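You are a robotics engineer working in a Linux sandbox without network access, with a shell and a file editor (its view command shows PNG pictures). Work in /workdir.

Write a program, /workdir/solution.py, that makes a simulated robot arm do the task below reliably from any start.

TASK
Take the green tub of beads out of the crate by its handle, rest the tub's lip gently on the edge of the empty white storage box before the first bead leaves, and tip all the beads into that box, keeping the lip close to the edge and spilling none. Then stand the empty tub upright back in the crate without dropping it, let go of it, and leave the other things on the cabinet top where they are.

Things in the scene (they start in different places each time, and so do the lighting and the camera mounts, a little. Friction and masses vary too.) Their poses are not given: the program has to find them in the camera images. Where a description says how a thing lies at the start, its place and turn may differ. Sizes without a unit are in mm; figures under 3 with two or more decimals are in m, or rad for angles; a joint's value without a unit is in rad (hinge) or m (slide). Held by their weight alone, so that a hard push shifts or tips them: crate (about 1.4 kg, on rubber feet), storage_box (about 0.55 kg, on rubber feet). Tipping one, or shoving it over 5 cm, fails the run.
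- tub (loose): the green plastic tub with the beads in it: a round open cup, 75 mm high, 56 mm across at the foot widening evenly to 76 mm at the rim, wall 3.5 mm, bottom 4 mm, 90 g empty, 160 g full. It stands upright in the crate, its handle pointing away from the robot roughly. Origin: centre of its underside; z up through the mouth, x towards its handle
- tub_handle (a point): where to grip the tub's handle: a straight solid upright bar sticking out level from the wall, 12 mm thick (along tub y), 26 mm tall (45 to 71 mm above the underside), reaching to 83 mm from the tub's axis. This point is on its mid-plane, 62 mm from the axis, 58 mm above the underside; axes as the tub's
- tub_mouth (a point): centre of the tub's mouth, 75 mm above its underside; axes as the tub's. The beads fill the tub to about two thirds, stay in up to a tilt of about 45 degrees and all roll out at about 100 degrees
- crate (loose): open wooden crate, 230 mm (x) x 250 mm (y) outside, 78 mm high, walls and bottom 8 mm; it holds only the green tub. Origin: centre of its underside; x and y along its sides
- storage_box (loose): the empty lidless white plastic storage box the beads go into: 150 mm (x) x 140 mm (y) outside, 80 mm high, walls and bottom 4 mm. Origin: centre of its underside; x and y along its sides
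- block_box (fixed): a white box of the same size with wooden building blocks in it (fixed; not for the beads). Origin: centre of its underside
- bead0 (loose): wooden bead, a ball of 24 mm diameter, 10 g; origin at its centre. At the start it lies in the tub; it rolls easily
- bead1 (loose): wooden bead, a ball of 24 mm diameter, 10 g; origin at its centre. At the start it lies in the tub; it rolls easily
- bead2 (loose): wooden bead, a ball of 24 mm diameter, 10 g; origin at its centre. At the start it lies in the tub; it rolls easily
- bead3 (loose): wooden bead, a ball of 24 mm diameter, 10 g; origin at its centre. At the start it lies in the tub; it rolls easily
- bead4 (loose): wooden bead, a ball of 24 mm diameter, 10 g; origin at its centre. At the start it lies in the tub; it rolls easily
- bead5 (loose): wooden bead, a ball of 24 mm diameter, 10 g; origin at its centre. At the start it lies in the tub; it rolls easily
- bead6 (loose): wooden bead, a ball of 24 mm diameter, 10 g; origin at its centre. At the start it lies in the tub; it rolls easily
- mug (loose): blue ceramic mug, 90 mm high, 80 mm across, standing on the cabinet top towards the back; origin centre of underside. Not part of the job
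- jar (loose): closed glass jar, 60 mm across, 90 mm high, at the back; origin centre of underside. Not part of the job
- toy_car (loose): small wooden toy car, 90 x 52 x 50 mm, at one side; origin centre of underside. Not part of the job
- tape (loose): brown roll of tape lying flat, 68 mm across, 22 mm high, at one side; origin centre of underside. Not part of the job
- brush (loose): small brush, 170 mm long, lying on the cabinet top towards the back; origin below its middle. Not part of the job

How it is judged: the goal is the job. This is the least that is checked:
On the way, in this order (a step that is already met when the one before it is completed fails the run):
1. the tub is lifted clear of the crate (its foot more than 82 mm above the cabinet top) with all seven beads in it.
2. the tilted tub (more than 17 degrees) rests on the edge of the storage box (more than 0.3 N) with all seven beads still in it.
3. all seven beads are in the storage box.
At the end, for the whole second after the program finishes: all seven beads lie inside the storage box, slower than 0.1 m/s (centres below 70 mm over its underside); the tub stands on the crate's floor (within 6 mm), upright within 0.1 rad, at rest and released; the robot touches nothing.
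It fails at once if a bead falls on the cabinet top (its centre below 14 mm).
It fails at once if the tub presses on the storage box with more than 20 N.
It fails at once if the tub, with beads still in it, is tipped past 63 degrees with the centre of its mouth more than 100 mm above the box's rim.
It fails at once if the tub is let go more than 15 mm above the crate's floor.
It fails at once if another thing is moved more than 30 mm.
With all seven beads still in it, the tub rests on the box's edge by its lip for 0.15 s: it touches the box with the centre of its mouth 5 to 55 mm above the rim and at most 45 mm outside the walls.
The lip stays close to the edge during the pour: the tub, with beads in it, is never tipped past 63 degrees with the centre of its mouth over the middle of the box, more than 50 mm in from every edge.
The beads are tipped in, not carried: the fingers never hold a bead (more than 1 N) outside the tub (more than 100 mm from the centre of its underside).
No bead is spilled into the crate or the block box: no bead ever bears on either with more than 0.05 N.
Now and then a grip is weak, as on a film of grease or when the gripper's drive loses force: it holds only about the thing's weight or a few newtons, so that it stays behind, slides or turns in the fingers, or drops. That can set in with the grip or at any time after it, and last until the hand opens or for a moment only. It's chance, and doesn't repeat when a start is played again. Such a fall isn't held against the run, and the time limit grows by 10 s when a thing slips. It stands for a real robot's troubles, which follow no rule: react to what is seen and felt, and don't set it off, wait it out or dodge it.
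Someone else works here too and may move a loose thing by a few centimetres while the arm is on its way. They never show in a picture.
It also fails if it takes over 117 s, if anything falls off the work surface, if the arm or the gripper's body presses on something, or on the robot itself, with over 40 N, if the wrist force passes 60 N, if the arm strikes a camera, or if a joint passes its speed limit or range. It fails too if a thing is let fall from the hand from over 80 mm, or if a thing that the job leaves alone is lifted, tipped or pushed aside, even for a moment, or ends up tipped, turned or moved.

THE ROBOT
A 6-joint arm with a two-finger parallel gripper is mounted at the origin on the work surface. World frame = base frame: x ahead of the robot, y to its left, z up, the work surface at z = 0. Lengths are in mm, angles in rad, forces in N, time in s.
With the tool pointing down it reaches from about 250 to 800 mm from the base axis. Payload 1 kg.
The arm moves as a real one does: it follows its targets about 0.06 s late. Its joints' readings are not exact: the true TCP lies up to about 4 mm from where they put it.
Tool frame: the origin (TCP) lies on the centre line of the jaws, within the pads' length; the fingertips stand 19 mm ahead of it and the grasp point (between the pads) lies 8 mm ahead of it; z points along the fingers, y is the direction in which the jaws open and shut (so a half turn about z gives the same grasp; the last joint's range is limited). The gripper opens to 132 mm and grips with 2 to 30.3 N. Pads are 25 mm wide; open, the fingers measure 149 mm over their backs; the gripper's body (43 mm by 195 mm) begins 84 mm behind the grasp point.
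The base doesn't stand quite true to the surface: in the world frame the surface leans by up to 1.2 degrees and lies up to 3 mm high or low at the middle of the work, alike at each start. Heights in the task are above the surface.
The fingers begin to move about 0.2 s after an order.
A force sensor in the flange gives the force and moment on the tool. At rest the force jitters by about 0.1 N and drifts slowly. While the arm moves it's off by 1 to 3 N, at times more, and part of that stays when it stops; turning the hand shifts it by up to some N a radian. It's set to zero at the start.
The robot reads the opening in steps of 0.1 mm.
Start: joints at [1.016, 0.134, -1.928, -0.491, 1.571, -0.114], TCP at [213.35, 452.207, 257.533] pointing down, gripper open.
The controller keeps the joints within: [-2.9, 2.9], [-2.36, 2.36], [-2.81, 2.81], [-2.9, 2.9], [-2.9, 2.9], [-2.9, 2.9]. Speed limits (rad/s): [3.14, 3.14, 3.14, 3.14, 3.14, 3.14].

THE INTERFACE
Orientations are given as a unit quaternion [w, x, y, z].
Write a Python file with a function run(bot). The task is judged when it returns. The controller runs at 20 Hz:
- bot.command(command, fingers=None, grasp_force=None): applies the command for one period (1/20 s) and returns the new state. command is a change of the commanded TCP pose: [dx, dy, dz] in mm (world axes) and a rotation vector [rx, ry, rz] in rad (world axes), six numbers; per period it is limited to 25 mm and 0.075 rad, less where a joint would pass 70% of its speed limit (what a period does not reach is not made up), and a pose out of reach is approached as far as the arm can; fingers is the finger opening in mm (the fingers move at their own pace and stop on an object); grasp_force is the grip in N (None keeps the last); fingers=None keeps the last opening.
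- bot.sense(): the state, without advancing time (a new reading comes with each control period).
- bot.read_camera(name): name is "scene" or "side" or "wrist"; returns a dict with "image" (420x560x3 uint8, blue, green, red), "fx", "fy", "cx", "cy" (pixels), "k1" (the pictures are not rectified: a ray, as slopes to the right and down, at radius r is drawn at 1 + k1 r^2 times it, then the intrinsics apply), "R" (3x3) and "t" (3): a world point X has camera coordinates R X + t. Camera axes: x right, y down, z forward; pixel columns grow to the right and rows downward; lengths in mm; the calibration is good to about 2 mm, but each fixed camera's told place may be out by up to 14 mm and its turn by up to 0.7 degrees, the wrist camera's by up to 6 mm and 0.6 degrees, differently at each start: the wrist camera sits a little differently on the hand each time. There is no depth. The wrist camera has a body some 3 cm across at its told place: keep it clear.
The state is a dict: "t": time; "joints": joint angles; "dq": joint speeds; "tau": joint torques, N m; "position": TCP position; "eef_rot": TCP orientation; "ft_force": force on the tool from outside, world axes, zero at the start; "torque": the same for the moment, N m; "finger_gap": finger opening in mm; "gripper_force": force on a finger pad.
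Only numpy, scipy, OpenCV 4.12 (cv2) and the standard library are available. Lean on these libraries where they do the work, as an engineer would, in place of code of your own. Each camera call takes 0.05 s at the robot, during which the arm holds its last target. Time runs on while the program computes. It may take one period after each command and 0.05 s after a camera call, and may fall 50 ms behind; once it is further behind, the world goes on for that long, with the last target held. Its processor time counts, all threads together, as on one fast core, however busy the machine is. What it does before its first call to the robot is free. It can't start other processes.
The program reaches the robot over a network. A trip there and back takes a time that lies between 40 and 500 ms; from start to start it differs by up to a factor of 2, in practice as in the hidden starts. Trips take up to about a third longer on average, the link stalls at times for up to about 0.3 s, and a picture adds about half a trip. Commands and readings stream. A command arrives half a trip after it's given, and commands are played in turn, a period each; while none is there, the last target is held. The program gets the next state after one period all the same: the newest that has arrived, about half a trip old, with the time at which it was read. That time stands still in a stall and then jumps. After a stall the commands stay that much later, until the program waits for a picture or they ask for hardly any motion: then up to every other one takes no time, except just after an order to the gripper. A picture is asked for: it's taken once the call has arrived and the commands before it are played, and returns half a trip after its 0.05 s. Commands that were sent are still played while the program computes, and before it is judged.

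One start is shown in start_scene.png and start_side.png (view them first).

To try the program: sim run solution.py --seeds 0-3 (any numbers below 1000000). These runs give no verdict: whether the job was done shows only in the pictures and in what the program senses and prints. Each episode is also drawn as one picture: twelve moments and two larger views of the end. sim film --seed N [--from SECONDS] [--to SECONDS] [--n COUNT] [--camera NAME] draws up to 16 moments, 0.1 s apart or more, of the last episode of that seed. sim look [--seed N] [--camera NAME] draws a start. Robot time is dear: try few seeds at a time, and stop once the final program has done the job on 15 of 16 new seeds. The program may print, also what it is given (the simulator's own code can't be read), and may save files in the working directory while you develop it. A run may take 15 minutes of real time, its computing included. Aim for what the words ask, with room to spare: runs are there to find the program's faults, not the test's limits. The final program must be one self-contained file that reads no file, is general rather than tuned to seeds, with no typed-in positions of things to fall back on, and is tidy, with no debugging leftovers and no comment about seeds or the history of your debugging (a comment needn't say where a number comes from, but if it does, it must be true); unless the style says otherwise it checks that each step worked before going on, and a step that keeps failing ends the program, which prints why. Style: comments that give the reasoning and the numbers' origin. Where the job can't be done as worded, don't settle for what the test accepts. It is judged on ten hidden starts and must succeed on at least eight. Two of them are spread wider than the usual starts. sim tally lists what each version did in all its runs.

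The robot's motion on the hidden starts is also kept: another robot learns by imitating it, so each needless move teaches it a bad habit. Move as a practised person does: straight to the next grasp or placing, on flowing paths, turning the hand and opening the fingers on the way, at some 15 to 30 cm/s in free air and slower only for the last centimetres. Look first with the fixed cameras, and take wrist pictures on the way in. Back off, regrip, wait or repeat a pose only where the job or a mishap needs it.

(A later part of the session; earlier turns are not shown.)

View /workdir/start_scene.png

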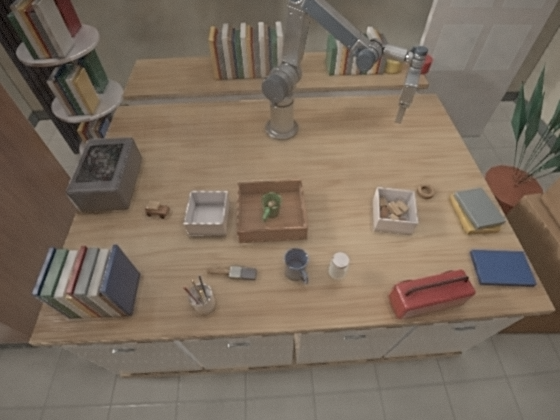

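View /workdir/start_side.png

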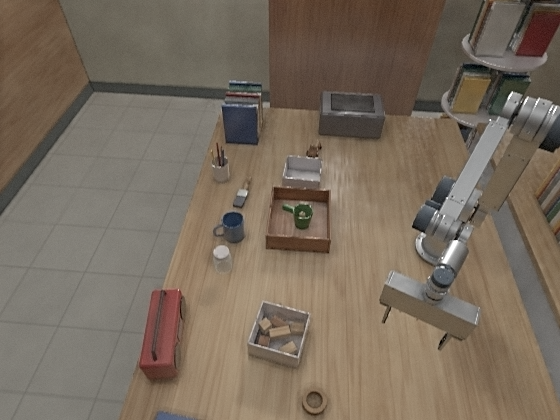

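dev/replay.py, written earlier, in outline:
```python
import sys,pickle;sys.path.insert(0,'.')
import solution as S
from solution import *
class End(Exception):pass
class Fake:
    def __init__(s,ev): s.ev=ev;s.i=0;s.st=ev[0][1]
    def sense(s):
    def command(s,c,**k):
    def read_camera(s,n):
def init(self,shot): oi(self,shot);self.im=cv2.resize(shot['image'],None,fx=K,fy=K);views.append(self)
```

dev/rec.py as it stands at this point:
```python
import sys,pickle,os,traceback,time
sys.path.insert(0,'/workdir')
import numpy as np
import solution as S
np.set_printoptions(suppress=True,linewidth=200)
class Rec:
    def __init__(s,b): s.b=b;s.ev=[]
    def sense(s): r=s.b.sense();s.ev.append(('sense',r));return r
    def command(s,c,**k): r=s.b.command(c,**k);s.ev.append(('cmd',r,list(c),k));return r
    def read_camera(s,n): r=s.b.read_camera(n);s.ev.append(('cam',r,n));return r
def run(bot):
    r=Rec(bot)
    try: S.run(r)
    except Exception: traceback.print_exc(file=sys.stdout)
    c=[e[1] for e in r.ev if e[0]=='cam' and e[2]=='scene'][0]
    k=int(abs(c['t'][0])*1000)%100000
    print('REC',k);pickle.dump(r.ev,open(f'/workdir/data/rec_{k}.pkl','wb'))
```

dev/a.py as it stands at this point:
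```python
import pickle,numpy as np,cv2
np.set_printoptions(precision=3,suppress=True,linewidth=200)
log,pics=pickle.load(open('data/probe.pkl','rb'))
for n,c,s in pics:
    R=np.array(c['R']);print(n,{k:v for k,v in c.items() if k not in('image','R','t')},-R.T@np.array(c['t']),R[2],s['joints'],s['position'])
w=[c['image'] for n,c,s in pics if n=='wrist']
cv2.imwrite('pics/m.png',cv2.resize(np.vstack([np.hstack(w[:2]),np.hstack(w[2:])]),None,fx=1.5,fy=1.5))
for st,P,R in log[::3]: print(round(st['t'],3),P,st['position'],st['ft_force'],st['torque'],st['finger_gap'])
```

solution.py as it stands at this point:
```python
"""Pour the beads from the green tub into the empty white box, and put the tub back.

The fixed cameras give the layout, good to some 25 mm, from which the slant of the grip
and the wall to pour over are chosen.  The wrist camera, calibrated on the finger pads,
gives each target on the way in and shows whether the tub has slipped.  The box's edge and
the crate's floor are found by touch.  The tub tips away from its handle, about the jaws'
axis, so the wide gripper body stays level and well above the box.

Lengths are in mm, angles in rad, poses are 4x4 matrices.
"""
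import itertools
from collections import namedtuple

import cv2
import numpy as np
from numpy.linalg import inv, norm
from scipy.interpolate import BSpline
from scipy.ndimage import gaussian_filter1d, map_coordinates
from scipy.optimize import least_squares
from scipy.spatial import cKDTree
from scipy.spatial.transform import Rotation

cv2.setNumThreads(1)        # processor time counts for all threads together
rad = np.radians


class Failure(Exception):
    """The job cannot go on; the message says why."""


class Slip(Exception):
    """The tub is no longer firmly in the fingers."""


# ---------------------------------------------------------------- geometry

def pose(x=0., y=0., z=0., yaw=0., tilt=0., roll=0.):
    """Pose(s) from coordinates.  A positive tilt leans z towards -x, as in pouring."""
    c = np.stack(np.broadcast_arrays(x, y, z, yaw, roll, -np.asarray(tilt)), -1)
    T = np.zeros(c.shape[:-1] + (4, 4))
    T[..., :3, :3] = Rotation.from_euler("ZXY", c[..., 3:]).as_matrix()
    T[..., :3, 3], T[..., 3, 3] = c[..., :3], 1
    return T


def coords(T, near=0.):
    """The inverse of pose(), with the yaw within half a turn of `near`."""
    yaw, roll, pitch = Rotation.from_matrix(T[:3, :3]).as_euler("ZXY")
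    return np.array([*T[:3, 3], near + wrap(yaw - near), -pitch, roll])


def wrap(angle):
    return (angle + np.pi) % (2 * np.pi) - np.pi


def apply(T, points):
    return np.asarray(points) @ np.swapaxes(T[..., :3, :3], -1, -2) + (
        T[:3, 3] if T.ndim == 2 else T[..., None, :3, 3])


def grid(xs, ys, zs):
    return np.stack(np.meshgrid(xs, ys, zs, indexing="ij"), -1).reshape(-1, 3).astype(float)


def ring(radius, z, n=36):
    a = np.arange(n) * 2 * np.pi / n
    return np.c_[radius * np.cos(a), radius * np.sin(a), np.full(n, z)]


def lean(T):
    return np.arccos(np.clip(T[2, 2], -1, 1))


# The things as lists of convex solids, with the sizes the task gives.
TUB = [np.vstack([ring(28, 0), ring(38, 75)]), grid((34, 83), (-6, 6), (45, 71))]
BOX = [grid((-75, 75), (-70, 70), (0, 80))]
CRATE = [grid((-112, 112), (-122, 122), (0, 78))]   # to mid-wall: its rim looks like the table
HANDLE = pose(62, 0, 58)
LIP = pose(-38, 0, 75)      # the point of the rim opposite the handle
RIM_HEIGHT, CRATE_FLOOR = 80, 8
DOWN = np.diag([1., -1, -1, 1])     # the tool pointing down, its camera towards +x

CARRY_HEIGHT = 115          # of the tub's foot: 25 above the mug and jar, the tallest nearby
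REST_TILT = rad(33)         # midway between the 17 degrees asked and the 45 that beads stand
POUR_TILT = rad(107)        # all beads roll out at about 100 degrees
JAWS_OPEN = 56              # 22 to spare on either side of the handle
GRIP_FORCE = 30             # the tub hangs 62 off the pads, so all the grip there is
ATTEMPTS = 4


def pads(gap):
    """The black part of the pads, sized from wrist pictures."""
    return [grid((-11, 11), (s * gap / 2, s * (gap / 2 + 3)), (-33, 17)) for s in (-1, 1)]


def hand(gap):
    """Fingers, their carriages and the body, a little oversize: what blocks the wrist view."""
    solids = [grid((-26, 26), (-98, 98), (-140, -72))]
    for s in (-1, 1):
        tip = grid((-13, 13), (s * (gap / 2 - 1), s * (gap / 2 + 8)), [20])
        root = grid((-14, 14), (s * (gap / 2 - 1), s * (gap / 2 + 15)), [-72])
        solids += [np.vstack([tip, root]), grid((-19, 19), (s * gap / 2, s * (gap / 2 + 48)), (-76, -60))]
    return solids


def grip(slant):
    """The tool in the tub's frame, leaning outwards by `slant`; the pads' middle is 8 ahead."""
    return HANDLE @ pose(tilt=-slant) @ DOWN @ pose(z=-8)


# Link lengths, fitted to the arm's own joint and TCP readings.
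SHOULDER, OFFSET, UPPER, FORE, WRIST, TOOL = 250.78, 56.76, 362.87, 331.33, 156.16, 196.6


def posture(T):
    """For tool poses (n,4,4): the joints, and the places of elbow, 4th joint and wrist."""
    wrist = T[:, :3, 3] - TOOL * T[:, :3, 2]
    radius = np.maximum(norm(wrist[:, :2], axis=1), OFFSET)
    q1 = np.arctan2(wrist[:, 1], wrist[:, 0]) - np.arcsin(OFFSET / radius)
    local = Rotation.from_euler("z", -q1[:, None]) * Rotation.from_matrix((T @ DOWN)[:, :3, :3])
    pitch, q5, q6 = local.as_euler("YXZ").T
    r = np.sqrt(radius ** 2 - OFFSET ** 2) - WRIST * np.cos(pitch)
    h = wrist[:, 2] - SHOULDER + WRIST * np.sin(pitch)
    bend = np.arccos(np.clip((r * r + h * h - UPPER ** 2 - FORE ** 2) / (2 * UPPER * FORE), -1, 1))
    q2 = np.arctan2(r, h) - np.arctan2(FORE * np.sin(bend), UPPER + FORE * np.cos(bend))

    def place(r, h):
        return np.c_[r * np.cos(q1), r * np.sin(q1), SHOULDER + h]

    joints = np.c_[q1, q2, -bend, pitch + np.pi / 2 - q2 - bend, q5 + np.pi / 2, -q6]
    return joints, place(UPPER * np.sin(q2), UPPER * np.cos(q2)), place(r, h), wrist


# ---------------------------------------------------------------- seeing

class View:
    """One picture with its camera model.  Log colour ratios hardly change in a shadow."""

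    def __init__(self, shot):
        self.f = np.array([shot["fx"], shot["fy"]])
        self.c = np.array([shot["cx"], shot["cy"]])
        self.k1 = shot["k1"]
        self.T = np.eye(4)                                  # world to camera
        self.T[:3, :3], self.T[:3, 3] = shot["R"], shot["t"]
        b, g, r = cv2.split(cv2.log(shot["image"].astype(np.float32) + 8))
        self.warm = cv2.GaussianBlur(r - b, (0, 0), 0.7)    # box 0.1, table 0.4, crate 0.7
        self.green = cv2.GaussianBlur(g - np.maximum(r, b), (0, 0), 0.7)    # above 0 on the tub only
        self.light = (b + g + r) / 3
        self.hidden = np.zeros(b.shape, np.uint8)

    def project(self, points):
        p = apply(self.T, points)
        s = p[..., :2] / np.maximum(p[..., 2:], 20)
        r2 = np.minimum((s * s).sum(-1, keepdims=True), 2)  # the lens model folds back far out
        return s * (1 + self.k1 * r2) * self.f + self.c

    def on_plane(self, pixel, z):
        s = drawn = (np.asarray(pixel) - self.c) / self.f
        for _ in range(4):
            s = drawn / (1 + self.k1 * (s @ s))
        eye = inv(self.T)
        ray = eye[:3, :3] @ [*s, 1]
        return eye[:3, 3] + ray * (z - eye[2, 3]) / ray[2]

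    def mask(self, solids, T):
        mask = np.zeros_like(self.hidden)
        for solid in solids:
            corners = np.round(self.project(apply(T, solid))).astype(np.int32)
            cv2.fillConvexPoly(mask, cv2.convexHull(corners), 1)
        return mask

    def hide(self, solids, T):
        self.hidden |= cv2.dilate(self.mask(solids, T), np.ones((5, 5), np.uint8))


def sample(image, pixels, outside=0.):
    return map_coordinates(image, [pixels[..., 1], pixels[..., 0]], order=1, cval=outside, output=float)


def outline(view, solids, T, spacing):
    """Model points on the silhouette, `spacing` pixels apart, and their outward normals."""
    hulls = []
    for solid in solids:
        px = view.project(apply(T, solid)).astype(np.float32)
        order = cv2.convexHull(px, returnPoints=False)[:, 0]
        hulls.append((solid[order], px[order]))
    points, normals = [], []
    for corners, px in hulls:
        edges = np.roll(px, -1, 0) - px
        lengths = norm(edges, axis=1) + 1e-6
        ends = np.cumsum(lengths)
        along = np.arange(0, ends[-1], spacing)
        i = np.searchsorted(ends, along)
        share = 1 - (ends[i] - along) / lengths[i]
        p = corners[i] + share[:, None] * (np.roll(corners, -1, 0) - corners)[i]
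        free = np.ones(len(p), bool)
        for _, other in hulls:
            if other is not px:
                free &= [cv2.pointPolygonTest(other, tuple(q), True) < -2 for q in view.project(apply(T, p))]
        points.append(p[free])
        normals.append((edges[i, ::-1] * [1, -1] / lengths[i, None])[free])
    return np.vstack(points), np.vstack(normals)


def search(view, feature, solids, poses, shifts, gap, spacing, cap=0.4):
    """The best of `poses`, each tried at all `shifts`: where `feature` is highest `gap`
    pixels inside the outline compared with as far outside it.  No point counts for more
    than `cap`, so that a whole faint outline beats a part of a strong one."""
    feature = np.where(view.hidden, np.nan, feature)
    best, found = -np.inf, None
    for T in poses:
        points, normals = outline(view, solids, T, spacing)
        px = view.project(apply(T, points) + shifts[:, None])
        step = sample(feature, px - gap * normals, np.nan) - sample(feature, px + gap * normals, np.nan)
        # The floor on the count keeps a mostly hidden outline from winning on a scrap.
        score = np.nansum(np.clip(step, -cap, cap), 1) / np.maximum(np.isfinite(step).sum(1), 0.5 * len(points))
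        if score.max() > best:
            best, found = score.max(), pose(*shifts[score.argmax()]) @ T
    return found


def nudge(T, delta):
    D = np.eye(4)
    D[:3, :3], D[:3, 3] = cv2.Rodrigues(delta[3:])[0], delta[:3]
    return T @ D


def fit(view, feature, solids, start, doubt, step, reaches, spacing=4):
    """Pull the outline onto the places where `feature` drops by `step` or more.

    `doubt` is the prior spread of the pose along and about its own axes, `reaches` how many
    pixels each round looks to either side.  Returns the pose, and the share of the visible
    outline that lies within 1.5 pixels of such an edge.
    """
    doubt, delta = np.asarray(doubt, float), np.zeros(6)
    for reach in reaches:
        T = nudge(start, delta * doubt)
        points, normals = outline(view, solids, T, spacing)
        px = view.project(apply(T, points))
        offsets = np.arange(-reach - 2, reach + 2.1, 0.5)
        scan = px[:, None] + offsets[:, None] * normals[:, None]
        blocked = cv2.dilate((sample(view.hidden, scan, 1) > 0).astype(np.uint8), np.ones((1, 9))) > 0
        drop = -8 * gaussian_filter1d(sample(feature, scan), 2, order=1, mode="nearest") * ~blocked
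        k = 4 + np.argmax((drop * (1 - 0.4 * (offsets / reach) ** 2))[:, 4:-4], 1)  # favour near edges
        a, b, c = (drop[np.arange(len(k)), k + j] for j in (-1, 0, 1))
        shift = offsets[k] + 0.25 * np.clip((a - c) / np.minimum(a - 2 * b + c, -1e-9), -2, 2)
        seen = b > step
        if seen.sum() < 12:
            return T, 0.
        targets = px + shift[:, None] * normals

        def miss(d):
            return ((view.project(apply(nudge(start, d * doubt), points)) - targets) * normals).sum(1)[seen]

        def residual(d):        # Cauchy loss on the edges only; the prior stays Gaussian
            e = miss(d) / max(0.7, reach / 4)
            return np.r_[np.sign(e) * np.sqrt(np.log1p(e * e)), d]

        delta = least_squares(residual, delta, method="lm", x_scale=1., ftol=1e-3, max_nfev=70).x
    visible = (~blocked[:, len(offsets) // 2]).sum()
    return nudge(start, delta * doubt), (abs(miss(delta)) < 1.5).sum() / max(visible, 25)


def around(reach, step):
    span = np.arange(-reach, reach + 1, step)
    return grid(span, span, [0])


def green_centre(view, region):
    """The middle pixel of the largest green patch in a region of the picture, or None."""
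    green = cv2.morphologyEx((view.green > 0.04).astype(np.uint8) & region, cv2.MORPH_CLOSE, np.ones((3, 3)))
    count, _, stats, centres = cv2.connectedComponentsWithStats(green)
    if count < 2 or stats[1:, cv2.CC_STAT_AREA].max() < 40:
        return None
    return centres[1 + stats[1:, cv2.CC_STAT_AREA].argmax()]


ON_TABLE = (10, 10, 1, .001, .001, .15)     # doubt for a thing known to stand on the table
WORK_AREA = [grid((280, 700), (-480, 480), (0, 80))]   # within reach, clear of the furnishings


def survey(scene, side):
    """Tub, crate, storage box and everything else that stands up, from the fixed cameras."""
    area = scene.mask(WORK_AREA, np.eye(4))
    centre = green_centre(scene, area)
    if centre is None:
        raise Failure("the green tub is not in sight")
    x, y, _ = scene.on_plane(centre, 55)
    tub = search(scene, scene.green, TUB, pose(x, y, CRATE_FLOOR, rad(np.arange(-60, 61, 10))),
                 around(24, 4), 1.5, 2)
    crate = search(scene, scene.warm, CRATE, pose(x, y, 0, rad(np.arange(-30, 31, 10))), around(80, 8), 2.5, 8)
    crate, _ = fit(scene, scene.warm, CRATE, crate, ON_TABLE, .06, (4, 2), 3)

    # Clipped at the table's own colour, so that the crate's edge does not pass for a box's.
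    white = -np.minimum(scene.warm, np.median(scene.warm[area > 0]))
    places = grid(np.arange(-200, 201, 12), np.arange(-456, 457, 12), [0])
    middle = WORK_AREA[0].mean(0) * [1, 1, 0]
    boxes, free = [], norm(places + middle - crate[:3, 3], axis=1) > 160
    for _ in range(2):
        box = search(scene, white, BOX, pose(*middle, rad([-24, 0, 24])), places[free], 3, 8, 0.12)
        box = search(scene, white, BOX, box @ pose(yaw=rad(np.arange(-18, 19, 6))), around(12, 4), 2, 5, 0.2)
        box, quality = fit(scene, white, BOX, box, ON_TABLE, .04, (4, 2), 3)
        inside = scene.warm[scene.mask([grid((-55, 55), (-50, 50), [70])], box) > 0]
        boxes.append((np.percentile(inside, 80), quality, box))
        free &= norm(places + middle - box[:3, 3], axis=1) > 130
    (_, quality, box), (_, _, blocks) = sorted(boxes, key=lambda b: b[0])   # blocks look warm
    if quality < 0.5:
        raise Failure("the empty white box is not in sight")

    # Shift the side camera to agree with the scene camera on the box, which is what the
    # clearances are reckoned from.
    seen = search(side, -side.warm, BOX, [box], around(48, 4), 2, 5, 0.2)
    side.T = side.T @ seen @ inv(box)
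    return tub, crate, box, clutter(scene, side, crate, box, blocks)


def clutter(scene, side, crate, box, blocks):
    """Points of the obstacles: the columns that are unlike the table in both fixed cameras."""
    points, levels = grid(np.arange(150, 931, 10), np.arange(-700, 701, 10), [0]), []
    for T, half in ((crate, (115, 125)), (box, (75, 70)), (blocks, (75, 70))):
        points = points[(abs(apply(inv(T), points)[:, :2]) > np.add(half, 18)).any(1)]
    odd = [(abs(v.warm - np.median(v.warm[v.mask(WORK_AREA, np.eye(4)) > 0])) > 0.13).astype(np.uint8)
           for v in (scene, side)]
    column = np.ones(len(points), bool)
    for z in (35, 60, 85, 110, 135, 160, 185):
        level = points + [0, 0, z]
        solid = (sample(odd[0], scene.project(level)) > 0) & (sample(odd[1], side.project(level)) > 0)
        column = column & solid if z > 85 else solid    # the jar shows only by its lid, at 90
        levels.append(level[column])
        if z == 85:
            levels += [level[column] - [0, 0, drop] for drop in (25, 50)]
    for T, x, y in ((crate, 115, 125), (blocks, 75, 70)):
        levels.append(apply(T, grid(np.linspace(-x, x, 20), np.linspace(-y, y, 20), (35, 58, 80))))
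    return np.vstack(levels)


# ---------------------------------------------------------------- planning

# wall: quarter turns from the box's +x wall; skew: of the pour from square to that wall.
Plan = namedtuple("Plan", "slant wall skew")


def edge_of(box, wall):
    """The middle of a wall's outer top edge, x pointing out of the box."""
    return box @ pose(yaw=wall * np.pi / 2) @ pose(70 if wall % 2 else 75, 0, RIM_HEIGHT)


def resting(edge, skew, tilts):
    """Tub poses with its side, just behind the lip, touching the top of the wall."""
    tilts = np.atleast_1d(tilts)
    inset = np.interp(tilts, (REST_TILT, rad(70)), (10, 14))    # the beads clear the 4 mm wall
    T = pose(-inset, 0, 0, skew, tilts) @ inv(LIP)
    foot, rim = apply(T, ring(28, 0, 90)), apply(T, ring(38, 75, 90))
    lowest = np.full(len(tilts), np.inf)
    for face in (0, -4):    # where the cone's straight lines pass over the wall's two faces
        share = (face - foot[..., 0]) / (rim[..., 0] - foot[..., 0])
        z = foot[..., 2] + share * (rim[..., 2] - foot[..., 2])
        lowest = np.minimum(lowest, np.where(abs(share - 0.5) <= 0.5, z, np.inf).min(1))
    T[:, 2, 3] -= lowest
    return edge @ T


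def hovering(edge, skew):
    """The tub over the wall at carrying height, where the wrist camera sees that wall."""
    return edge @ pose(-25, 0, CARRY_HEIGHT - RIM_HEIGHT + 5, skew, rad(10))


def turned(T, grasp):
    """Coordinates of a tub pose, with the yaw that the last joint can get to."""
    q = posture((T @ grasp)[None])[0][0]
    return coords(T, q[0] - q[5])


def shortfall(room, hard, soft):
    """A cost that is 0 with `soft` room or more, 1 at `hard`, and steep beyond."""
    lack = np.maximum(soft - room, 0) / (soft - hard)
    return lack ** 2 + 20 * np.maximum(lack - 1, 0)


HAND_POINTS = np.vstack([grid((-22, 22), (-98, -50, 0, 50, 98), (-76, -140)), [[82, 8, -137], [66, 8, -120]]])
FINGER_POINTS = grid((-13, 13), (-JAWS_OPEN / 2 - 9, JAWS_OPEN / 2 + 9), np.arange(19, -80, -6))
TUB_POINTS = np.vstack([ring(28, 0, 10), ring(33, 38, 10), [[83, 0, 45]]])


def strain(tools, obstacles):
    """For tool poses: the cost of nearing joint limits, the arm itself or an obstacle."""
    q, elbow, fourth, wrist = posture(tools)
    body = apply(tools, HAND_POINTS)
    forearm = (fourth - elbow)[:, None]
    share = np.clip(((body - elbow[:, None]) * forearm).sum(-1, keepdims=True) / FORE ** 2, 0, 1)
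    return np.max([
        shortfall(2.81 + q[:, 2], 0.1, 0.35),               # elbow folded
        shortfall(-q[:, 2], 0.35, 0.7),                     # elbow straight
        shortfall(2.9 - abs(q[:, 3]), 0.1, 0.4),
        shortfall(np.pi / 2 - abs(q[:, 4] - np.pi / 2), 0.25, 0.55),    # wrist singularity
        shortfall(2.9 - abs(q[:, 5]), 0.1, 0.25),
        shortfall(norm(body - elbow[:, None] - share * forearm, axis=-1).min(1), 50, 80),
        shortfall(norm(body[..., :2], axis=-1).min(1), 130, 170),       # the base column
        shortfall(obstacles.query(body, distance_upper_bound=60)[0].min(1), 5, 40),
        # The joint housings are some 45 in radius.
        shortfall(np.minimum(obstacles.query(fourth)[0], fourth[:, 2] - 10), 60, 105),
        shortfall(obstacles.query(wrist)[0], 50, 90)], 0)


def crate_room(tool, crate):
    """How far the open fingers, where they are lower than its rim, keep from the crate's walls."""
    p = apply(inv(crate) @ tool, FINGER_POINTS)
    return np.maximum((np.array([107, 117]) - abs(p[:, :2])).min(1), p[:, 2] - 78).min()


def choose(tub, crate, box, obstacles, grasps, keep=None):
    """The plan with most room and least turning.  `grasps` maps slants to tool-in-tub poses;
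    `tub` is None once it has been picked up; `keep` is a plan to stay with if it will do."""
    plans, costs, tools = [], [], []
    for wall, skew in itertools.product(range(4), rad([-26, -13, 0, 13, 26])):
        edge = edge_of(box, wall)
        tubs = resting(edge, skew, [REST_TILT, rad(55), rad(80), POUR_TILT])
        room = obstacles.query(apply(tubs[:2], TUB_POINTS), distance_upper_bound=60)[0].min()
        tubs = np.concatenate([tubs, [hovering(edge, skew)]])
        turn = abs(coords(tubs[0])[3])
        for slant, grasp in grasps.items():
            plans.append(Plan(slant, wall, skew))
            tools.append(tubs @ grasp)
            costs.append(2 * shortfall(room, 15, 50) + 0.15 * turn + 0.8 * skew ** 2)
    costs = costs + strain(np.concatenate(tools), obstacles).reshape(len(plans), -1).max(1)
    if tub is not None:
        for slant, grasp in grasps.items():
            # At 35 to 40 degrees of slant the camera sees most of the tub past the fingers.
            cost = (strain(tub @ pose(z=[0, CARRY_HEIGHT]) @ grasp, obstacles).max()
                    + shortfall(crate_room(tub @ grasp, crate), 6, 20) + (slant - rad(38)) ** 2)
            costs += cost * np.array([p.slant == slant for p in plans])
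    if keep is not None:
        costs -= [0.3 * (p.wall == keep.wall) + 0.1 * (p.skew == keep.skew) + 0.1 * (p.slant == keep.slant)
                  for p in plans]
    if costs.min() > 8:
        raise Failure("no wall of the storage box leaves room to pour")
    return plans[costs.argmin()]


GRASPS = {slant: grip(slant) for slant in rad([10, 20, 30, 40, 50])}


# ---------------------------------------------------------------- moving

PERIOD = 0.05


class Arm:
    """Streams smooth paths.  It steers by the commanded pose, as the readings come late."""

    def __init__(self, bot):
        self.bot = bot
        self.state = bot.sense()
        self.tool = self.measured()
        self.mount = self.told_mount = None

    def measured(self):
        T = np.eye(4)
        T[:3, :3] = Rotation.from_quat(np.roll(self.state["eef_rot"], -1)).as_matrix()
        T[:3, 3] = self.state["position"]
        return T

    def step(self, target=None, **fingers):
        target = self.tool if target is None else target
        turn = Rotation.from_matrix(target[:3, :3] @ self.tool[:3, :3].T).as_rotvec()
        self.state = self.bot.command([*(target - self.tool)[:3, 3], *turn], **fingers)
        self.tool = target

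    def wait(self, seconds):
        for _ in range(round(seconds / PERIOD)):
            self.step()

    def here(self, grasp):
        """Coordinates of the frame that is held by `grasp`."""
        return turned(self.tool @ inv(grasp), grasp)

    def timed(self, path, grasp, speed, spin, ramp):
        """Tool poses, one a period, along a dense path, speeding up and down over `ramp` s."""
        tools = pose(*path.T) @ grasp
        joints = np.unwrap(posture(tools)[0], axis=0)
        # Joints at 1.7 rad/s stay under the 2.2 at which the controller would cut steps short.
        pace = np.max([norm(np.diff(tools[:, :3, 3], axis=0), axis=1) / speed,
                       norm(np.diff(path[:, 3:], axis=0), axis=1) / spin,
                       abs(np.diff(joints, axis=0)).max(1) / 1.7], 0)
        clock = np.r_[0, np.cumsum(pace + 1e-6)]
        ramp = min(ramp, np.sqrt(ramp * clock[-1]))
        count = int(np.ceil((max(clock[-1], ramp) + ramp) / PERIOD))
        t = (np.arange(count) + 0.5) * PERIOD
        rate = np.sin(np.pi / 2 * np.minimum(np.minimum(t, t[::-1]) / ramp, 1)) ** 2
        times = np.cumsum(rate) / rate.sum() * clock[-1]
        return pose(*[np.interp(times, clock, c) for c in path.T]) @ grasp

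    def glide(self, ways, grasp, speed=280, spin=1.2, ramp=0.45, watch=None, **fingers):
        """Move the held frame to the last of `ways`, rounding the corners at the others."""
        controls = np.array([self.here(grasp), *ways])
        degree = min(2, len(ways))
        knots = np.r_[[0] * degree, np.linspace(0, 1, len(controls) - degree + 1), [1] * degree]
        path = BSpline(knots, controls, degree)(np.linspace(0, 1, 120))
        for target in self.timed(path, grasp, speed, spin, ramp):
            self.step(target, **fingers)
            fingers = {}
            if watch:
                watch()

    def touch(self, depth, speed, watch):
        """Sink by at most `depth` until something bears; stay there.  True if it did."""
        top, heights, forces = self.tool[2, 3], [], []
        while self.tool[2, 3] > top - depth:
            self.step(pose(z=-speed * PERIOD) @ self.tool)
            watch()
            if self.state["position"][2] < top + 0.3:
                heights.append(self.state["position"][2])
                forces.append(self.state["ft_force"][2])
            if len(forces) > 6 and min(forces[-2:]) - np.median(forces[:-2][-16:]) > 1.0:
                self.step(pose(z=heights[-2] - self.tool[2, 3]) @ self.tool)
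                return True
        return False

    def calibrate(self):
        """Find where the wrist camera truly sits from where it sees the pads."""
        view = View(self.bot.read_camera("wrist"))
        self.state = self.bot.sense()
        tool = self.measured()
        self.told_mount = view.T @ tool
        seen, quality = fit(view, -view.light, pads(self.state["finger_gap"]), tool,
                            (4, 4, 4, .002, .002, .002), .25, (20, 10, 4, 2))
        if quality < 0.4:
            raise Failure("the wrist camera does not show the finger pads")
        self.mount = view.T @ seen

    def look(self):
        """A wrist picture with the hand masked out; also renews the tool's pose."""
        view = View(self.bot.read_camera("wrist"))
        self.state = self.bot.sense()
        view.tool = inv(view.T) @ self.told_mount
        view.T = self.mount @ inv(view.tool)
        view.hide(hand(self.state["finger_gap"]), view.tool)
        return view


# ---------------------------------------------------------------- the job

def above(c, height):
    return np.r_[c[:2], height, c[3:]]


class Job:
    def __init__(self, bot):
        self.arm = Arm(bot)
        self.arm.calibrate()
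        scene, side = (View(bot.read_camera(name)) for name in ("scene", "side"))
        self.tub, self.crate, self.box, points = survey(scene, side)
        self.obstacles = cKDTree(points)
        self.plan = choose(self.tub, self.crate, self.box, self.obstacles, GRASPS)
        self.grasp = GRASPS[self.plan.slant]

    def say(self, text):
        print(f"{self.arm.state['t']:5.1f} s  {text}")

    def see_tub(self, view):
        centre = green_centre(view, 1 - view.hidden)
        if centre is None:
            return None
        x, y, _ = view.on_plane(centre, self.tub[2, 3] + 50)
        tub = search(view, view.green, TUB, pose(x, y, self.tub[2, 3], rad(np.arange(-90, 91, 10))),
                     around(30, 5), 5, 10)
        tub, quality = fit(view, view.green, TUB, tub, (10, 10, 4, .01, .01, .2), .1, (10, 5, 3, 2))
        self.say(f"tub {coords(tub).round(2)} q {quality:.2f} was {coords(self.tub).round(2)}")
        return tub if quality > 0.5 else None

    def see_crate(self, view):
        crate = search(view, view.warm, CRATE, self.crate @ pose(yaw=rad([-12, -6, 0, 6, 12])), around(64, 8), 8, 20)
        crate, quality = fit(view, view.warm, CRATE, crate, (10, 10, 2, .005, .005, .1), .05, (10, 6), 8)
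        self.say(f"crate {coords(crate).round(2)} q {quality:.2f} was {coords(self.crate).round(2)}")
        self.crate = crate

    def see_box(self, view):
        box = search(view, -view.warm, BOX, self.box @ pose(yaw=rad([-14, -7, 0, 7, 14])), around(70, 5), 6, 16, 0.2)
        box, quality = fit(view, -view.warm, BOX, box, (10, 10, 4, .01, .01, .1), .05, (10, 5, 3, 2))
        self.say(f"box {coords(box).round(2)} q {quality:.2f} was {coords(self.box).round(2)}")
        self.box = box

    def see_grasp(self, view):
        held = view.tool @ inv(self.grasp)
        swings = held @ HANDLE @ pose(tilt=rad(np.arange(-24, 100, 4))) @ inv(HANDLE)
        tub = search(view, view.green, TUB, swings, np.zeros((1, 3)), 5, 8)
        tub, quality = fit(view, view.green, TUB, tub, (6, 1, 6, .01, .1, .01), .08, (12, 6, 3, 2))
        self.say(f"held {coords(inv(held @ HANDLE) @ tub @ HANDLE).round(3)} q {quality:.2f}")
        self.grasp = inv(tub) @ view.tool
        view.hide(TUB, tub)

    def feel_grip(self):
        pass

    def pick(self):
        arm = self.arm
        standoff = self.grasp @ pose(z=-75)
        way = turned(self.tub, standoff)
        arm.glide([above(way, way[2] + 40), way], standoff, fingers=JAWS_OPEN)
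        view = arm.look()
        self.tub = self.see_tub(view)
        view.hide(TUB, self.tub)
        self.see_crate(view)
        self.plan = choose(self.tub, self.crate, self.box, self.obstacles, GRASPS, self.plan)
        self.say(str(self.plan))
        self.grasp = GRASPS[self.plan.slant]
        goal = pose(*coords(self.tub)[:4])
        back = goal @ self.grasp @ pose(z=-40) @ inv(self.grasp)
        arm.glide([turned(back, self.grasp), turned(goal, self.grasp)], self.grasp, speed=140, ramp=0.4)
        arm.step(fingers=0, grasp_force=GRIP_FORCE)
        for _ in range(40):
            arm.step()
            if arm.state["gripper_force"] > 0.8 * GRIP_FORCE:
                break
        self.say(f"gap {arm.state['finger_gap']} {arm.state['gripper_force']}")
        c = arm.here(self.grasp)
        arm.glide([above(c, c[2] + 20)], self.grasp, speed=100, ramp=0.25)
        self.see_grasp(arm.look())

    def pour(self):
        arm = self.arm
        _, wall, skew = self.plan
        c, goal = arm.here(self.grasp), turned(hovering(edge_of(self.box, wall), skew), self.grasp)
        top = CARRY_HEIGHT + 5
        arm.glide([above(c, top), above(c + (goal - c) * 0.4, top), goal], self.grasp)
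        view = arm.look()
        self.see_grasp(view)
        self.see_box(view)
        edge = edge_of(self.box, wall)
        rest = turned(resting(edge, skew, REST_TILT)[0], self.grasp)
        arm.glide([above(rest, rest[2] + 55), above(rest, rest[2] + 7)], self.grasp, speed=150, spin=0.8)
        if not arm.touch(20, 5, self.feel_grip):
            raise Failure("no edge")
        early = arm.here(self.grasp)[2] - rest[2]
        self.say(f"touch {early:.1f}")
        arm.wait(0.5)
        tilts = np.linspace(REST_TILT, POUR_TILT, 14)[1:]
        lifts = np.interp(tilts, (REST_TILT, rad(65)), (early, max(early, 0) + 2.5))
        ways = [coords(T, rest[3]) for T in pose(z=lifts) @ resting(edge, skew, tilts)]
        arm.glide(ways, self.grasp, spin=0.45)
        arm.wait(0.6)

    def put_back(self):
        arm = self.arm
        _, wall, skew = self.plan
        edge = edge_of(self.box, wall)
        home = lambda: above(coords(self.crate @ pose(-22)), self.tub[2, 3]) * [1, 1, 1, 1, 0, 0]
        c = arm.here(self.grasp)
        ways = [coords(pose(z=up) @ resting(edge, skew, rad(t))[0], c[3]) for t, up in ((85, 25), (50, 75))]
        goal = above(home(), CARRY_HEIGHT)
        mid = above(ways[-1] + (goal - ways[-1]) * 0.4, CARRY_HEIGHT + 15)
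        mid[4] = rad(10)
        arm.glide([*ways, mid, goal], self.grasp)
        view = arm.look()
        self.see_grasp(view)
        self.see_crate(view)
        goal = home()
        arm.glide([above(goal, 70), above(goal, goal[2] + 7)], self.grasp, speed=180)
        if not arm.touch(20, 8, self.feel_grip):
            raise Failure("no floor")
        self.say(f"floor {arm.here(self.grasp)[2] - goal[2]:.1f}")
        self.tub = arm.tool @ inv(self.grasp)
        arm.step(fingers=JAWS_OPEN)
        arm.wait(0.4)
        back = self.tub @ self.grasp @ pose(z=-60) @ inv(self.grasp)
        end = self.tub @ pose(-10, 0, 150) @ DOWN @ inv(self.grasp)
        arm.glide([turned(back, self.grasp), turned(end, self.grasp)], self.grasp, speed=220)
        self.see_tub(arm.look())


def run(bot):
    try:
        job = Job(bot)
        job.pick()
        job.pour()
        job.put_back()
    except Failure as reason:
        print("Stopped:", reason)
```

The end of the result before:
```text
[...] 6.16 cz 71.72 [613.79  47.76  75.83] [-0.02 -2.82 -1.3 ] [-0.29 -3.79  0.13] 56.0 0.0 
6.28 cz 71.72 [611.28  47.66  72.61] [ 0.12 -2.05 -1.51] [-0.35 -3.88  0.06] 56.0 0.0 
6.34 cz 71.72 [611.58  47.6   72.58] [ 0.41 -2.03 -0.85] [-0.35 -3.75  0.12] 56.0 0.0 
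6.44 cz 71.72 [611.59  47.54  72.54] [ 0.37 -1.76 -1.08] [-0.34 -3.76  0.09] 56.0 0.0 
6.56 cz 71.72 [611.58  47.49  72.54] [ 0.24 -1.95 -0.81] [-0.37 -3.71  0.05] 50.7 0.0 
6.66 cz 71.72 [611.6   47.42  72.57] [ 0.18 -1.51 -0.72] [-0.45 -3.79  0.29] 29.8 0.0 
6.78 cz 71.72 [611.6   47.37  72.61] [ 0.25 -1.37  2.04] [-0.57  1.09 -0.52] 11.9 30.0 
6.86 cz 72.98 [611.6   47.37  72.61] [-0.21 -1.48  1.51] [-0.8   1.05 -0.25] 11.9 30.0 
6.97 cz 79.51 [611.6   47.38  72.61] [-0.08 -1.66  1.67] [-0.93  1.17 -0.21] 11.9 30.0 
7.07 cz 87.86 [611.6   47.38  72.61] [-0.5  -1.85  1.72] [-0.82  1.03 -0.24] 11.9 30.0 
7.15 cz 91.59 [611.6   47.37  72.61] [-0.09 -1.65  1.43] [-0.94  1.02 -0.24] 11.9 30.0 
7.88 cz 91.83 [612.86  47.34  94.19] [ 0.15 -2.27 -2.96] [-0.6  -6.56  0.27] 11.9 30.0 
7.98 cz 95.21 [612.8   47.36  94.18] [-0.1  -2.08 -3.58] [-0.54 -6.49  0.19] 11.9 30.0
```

```bash
cd /workdir; python3 - <<'E'
s=open('solution.py').read()
a=s.index("    solids = [grid((-26, 26)");b=s.index("    return solids")
s=s[:a]+'''    solids = [grid((-15, 15), (-98, 98), (-120, -77))]
    for s in (-1, 1):
        tip = grid((-12, 12), (s * gap / 2, s * (gap / 2 + 7)), [19])
        root = grid((-13, 13), (s * gap / 2, s * (gap / 2 + 12)), [-66])
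        solids += [np.vstack([tip, root]), grid((-14, 14), (s * (gap / 2 + 2), s * (gap / 2 + 48)), (-77, -63))]
'''+s[b:]
s=s.replace("np.ones((5, 5), np.uint8))\n","np.ones((3, 3), np.uint8))\n")
open('solution.py','w').write(s)
E
cat > dev/h.py <<'E'
from replay import *
ev=pickle.load(open('data/rec_1875.pkl','rb'));a=Arm(Fake(ev));a.calibrate();a.bot.read_camera(0);a.bot.read_camera(0);ims=[]
for i in range(2):
    v=a.look();sh=[e for e in ev if e[0]=='cam'][3+i][1]['image']
    im=cv2.resize(sh,None,fx=3,fy=3);c,_=cv2.findContours(cv2.resize(v.mask(hand(a.state['finger_gap']),v.tool),None,fx=3,fy=3),cv2.RETR_LIST,cv2.CHAIN_APPROX_NONE);cv2.drawContours(im,c,-1,(255,255,0),1);ims.append(im[600:])
cv2.imwrite('pics/m.png',np.vstack(ims))
E
python3 dev/h.py
```

View /workdir/pics/m.png

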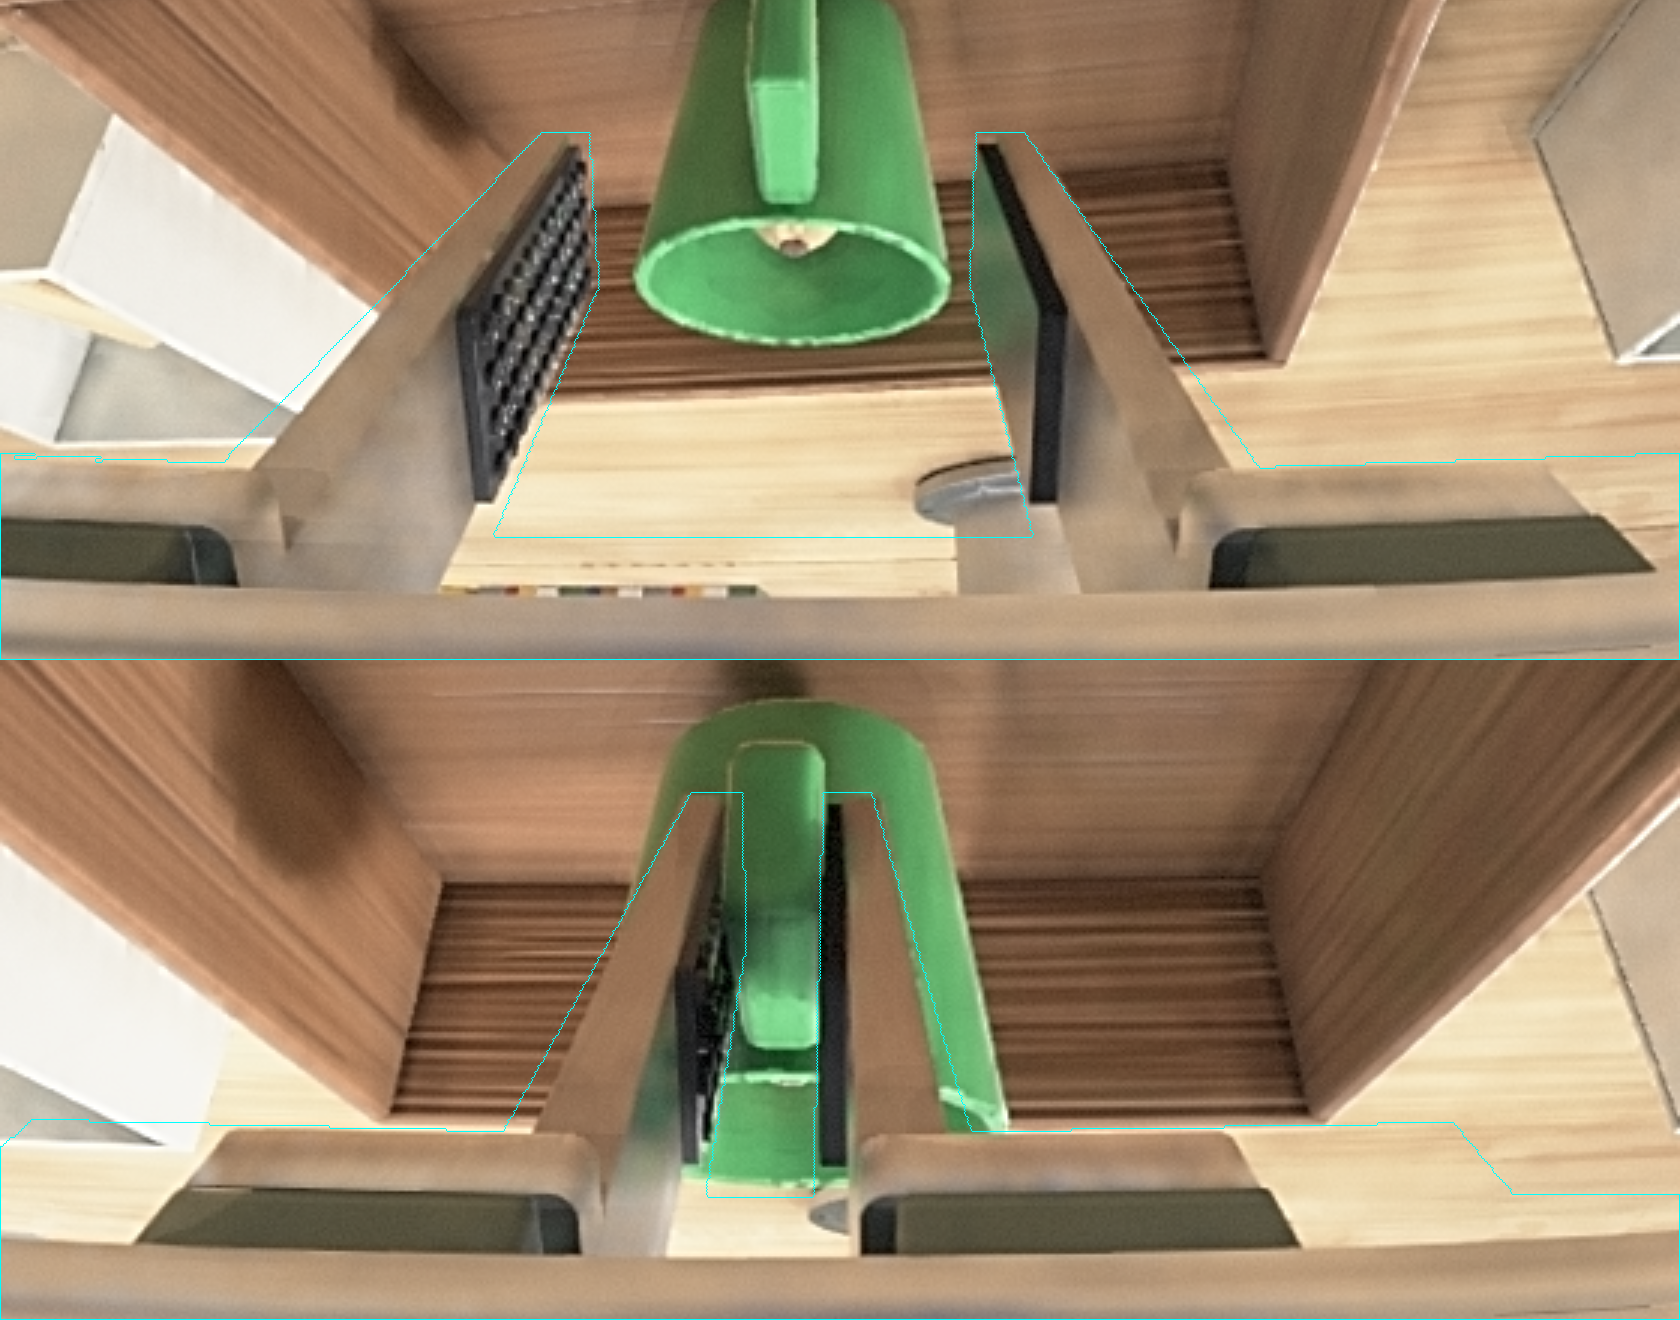

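```bash
cd /workdir; python3 - <<'E'
s=open('solution.py').read()
s=s.replace("grid((-15, 15), (-98, 98), (-120, -77))","grid((-13, 13), (-98, 98), (-120, -79))").replace("gap / 2 + 12)), [-66])","gap / 2 + 10)), [-66])").replace("gap / 2 + 48))","gap / 2 + 40))")
s=s.replace("(REST_TILT, rad(70)), (10, 14))","(REST_TILT, rad(70)), (12, 15))")
a=s.index("    def touch(");b=s.index("    def calibrate")
s=s[:a]+'''    def touch(self, depth, speed, watch):
        """Sink by at most `depth` until something bears, and stay there.  True if it did."""
        top, heights, forces = self.tool[2, 3], [], []
        sinking = round(depth / speed / PERIOD)
        for i in range(sinking + 12):       # the last 0.6 s let the readings catch up
            self.step(pose(z=-speed * PERIOD * (i < sinking)) @ self.tool)
            watch()
            if self.state["position"][2] < top + 1:     # earlier readings are of the fast move
                heights.append(self.state["position"][2])
                forces.append(self.state["ft_force"][2])
            # The force jitters by 0.25 N while creeping, and its zero moves with every turn.
            if len(forces) > 6 and min(forces[-2:]) - np.median(forces[:-2][-20:]) > 0.9:
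                # Take back what was ordered while the reading was on its way.
                self.step(pose(z=heights[-2] - self.tool[2, 3]) @ self.tool)
                return True
        return False

'''+s[b:]
a=s.index("    def see_grasp(");b=s.index("    def feel_grip")
s=s[:a]+'''    def see_grasp(self, view):
        handle = view.tool @ inv(self.grasp) @ HANDLE
        solids = [apply(inv(HANDLE), solid) for solid in TUB]
        seen = search(view, view.green, solids, handle @ pose(tilt=rad(np.arange(-24, 100, 4))), np.zeros((1, 3)), 5, 8)
        for d in ((6, 1, 6, .01, .1, .01), (1, 1, 1, .005, .03, .005)):
            f, quality = fit(view, view.green, solids, seen, d, .08, (8, 4, 2), 3)
            self.say(f"held {coords(inv(handle) @ f).round(3)} q {quality:.2f}")
        view.hide(solids, f)

'''+s[b:]
s=s.replace('''        self.say(f"gap {''','''        arm.tool = arm.measured()
        x, _, z, _, tilt, _ = coords(inv(self.tub @ HANDLE) @ arm.tool @ pose(z=8) @ DOWN)
        self.say(f"grasp {x:.1f} {z:.1f} {tilt + self.plan.slant:.3f}")
        self.grasp = HANDLE @ pose(x, 0, z, tilt=tilt) @ DOWN @ pose(z=-8)
        self.say(f"gap {''')
s=s.replace("rest[2] + 7)]","rest[2] + 8)]")
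open('solution.py','w').write(s)
E
python3 dev/replay.py 1875; sim run dev/rec.py --seeds 3
```

```text
  4.8 s  tub [543.75  49.36   7.49  -0.08   0.    -0.01] q 0.97 was [546.45  49.43   8.    -0.17  -0.     0.  ]
  4.8 s  crate [562.63  46.74  -2.82  -0.     0.01  -0.01] q 0.68 was [572.17  47.18  -1.26   0.02   0.    -0.  ]
  4.8 s  Plan(slant=np.float64(0.6981317007977318), wall=0, skew=np.float64(0.0))
  6.8 s  grasp 0.9 0.7 -0.002
  6.8 s  gap 11.865 29.973579347133636
  7.8 s  held [-0.961 -0.466 -1.795  0.002 -0.006  0.009] q 1.01
  7.8 s  held [-0.705 -0.571 -0.968  0.001  0.001  0.008] q 1.00
 10.2 s  held [-1.596  0.226 -2.682 -0.002 -0.016 -0.004] q 1.01
 10.2 s  held [-1.324  0.335 -1.46  -0.    -0.004 -0.003] q 1.00
 10.2 s  box [ 500.35 -230.73    4.81   -0.07    0.01   -0.02] q 0.93 was [ 514.22 -252.51   -0.37   -0.07    0.     -0.  ]
seed 3: ran (28.72 s, 0.26 s of it while the program computed)
  peaks (forces smoothed over 0.04 s; joint_speed as a share of its limit): {'wrist_N': 12.1, 'joint_speed': 0.58}; upsets: ['storage_box was moved 25 mm at 9.0 s']
  printed:
      4.8 s  tub [543.91  49.37   7.58  -0.07   0.01  -0.01] q 0.93 was [546.45  49.43   8.    -0.17  -0.     0.  ]
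      4.8 s  crate [562.55  46.89  -2.85   0.     0.01  -0.01] q 0.71 was [572.17  47.18  -1.26   0.02   0.    -0.  ]
      4.8 s  Plan(slant=np.float64(0.6981317007977318), wall=0, skew=np.float64(0.0))
      6.8 s  grasp 0.4 0.4 -0.006
      6.8 s  gap 11.865 29.971227049827576
      7.9 s  held [-0.895 -0.501 -2.498  0.003 -0.013  0.01 ] q 0.99
      7.9 s  held [-0.571 -0.542 -1.288  0.001 -0.001  0.007] q 1.00
     10.3 s  held [-1.428  0.229 -3.313 -0.002 -0.023 -0.004] q 1.00
     10.3 s  held [-1.056  0.307 -1.749 -0.    -0.007 -0.003] q 0.99
     10.3 s  box [ 500.79 -230.82    4.6    -0.08    0.01   -0.02] q 0.95 was [ 514.22 -252.51   -0.37   -0.07    0.     -0.  ]
     14.5 s  touch -4.7
     22.3 s  held [ 0.507  0.451  0.286 -0.003  0.002 -0.012] q 0.95
     22.3 s  held [ 0.221  0.531 -0.117 -0.001 -0.001 -0.008] q 0.96
     22.3 s  crate [557.35  46.42  -3.6    0.01   0.02  -0.  ] q 0.52 was [562.55  46.89  -2.85   0.     0.01  -0.01]
     24.9 s  floor -0.1
     27.2 s  tub [535.11  46.83   8.28   0.03  -0.01  -0.01] q 1.00 was [535.35  46.26   7.45   0.01  -0.     0.  ]
    REC 1875
seed 3 drawn, picture: /workdir/pics/film_28_3.png
1 run
```

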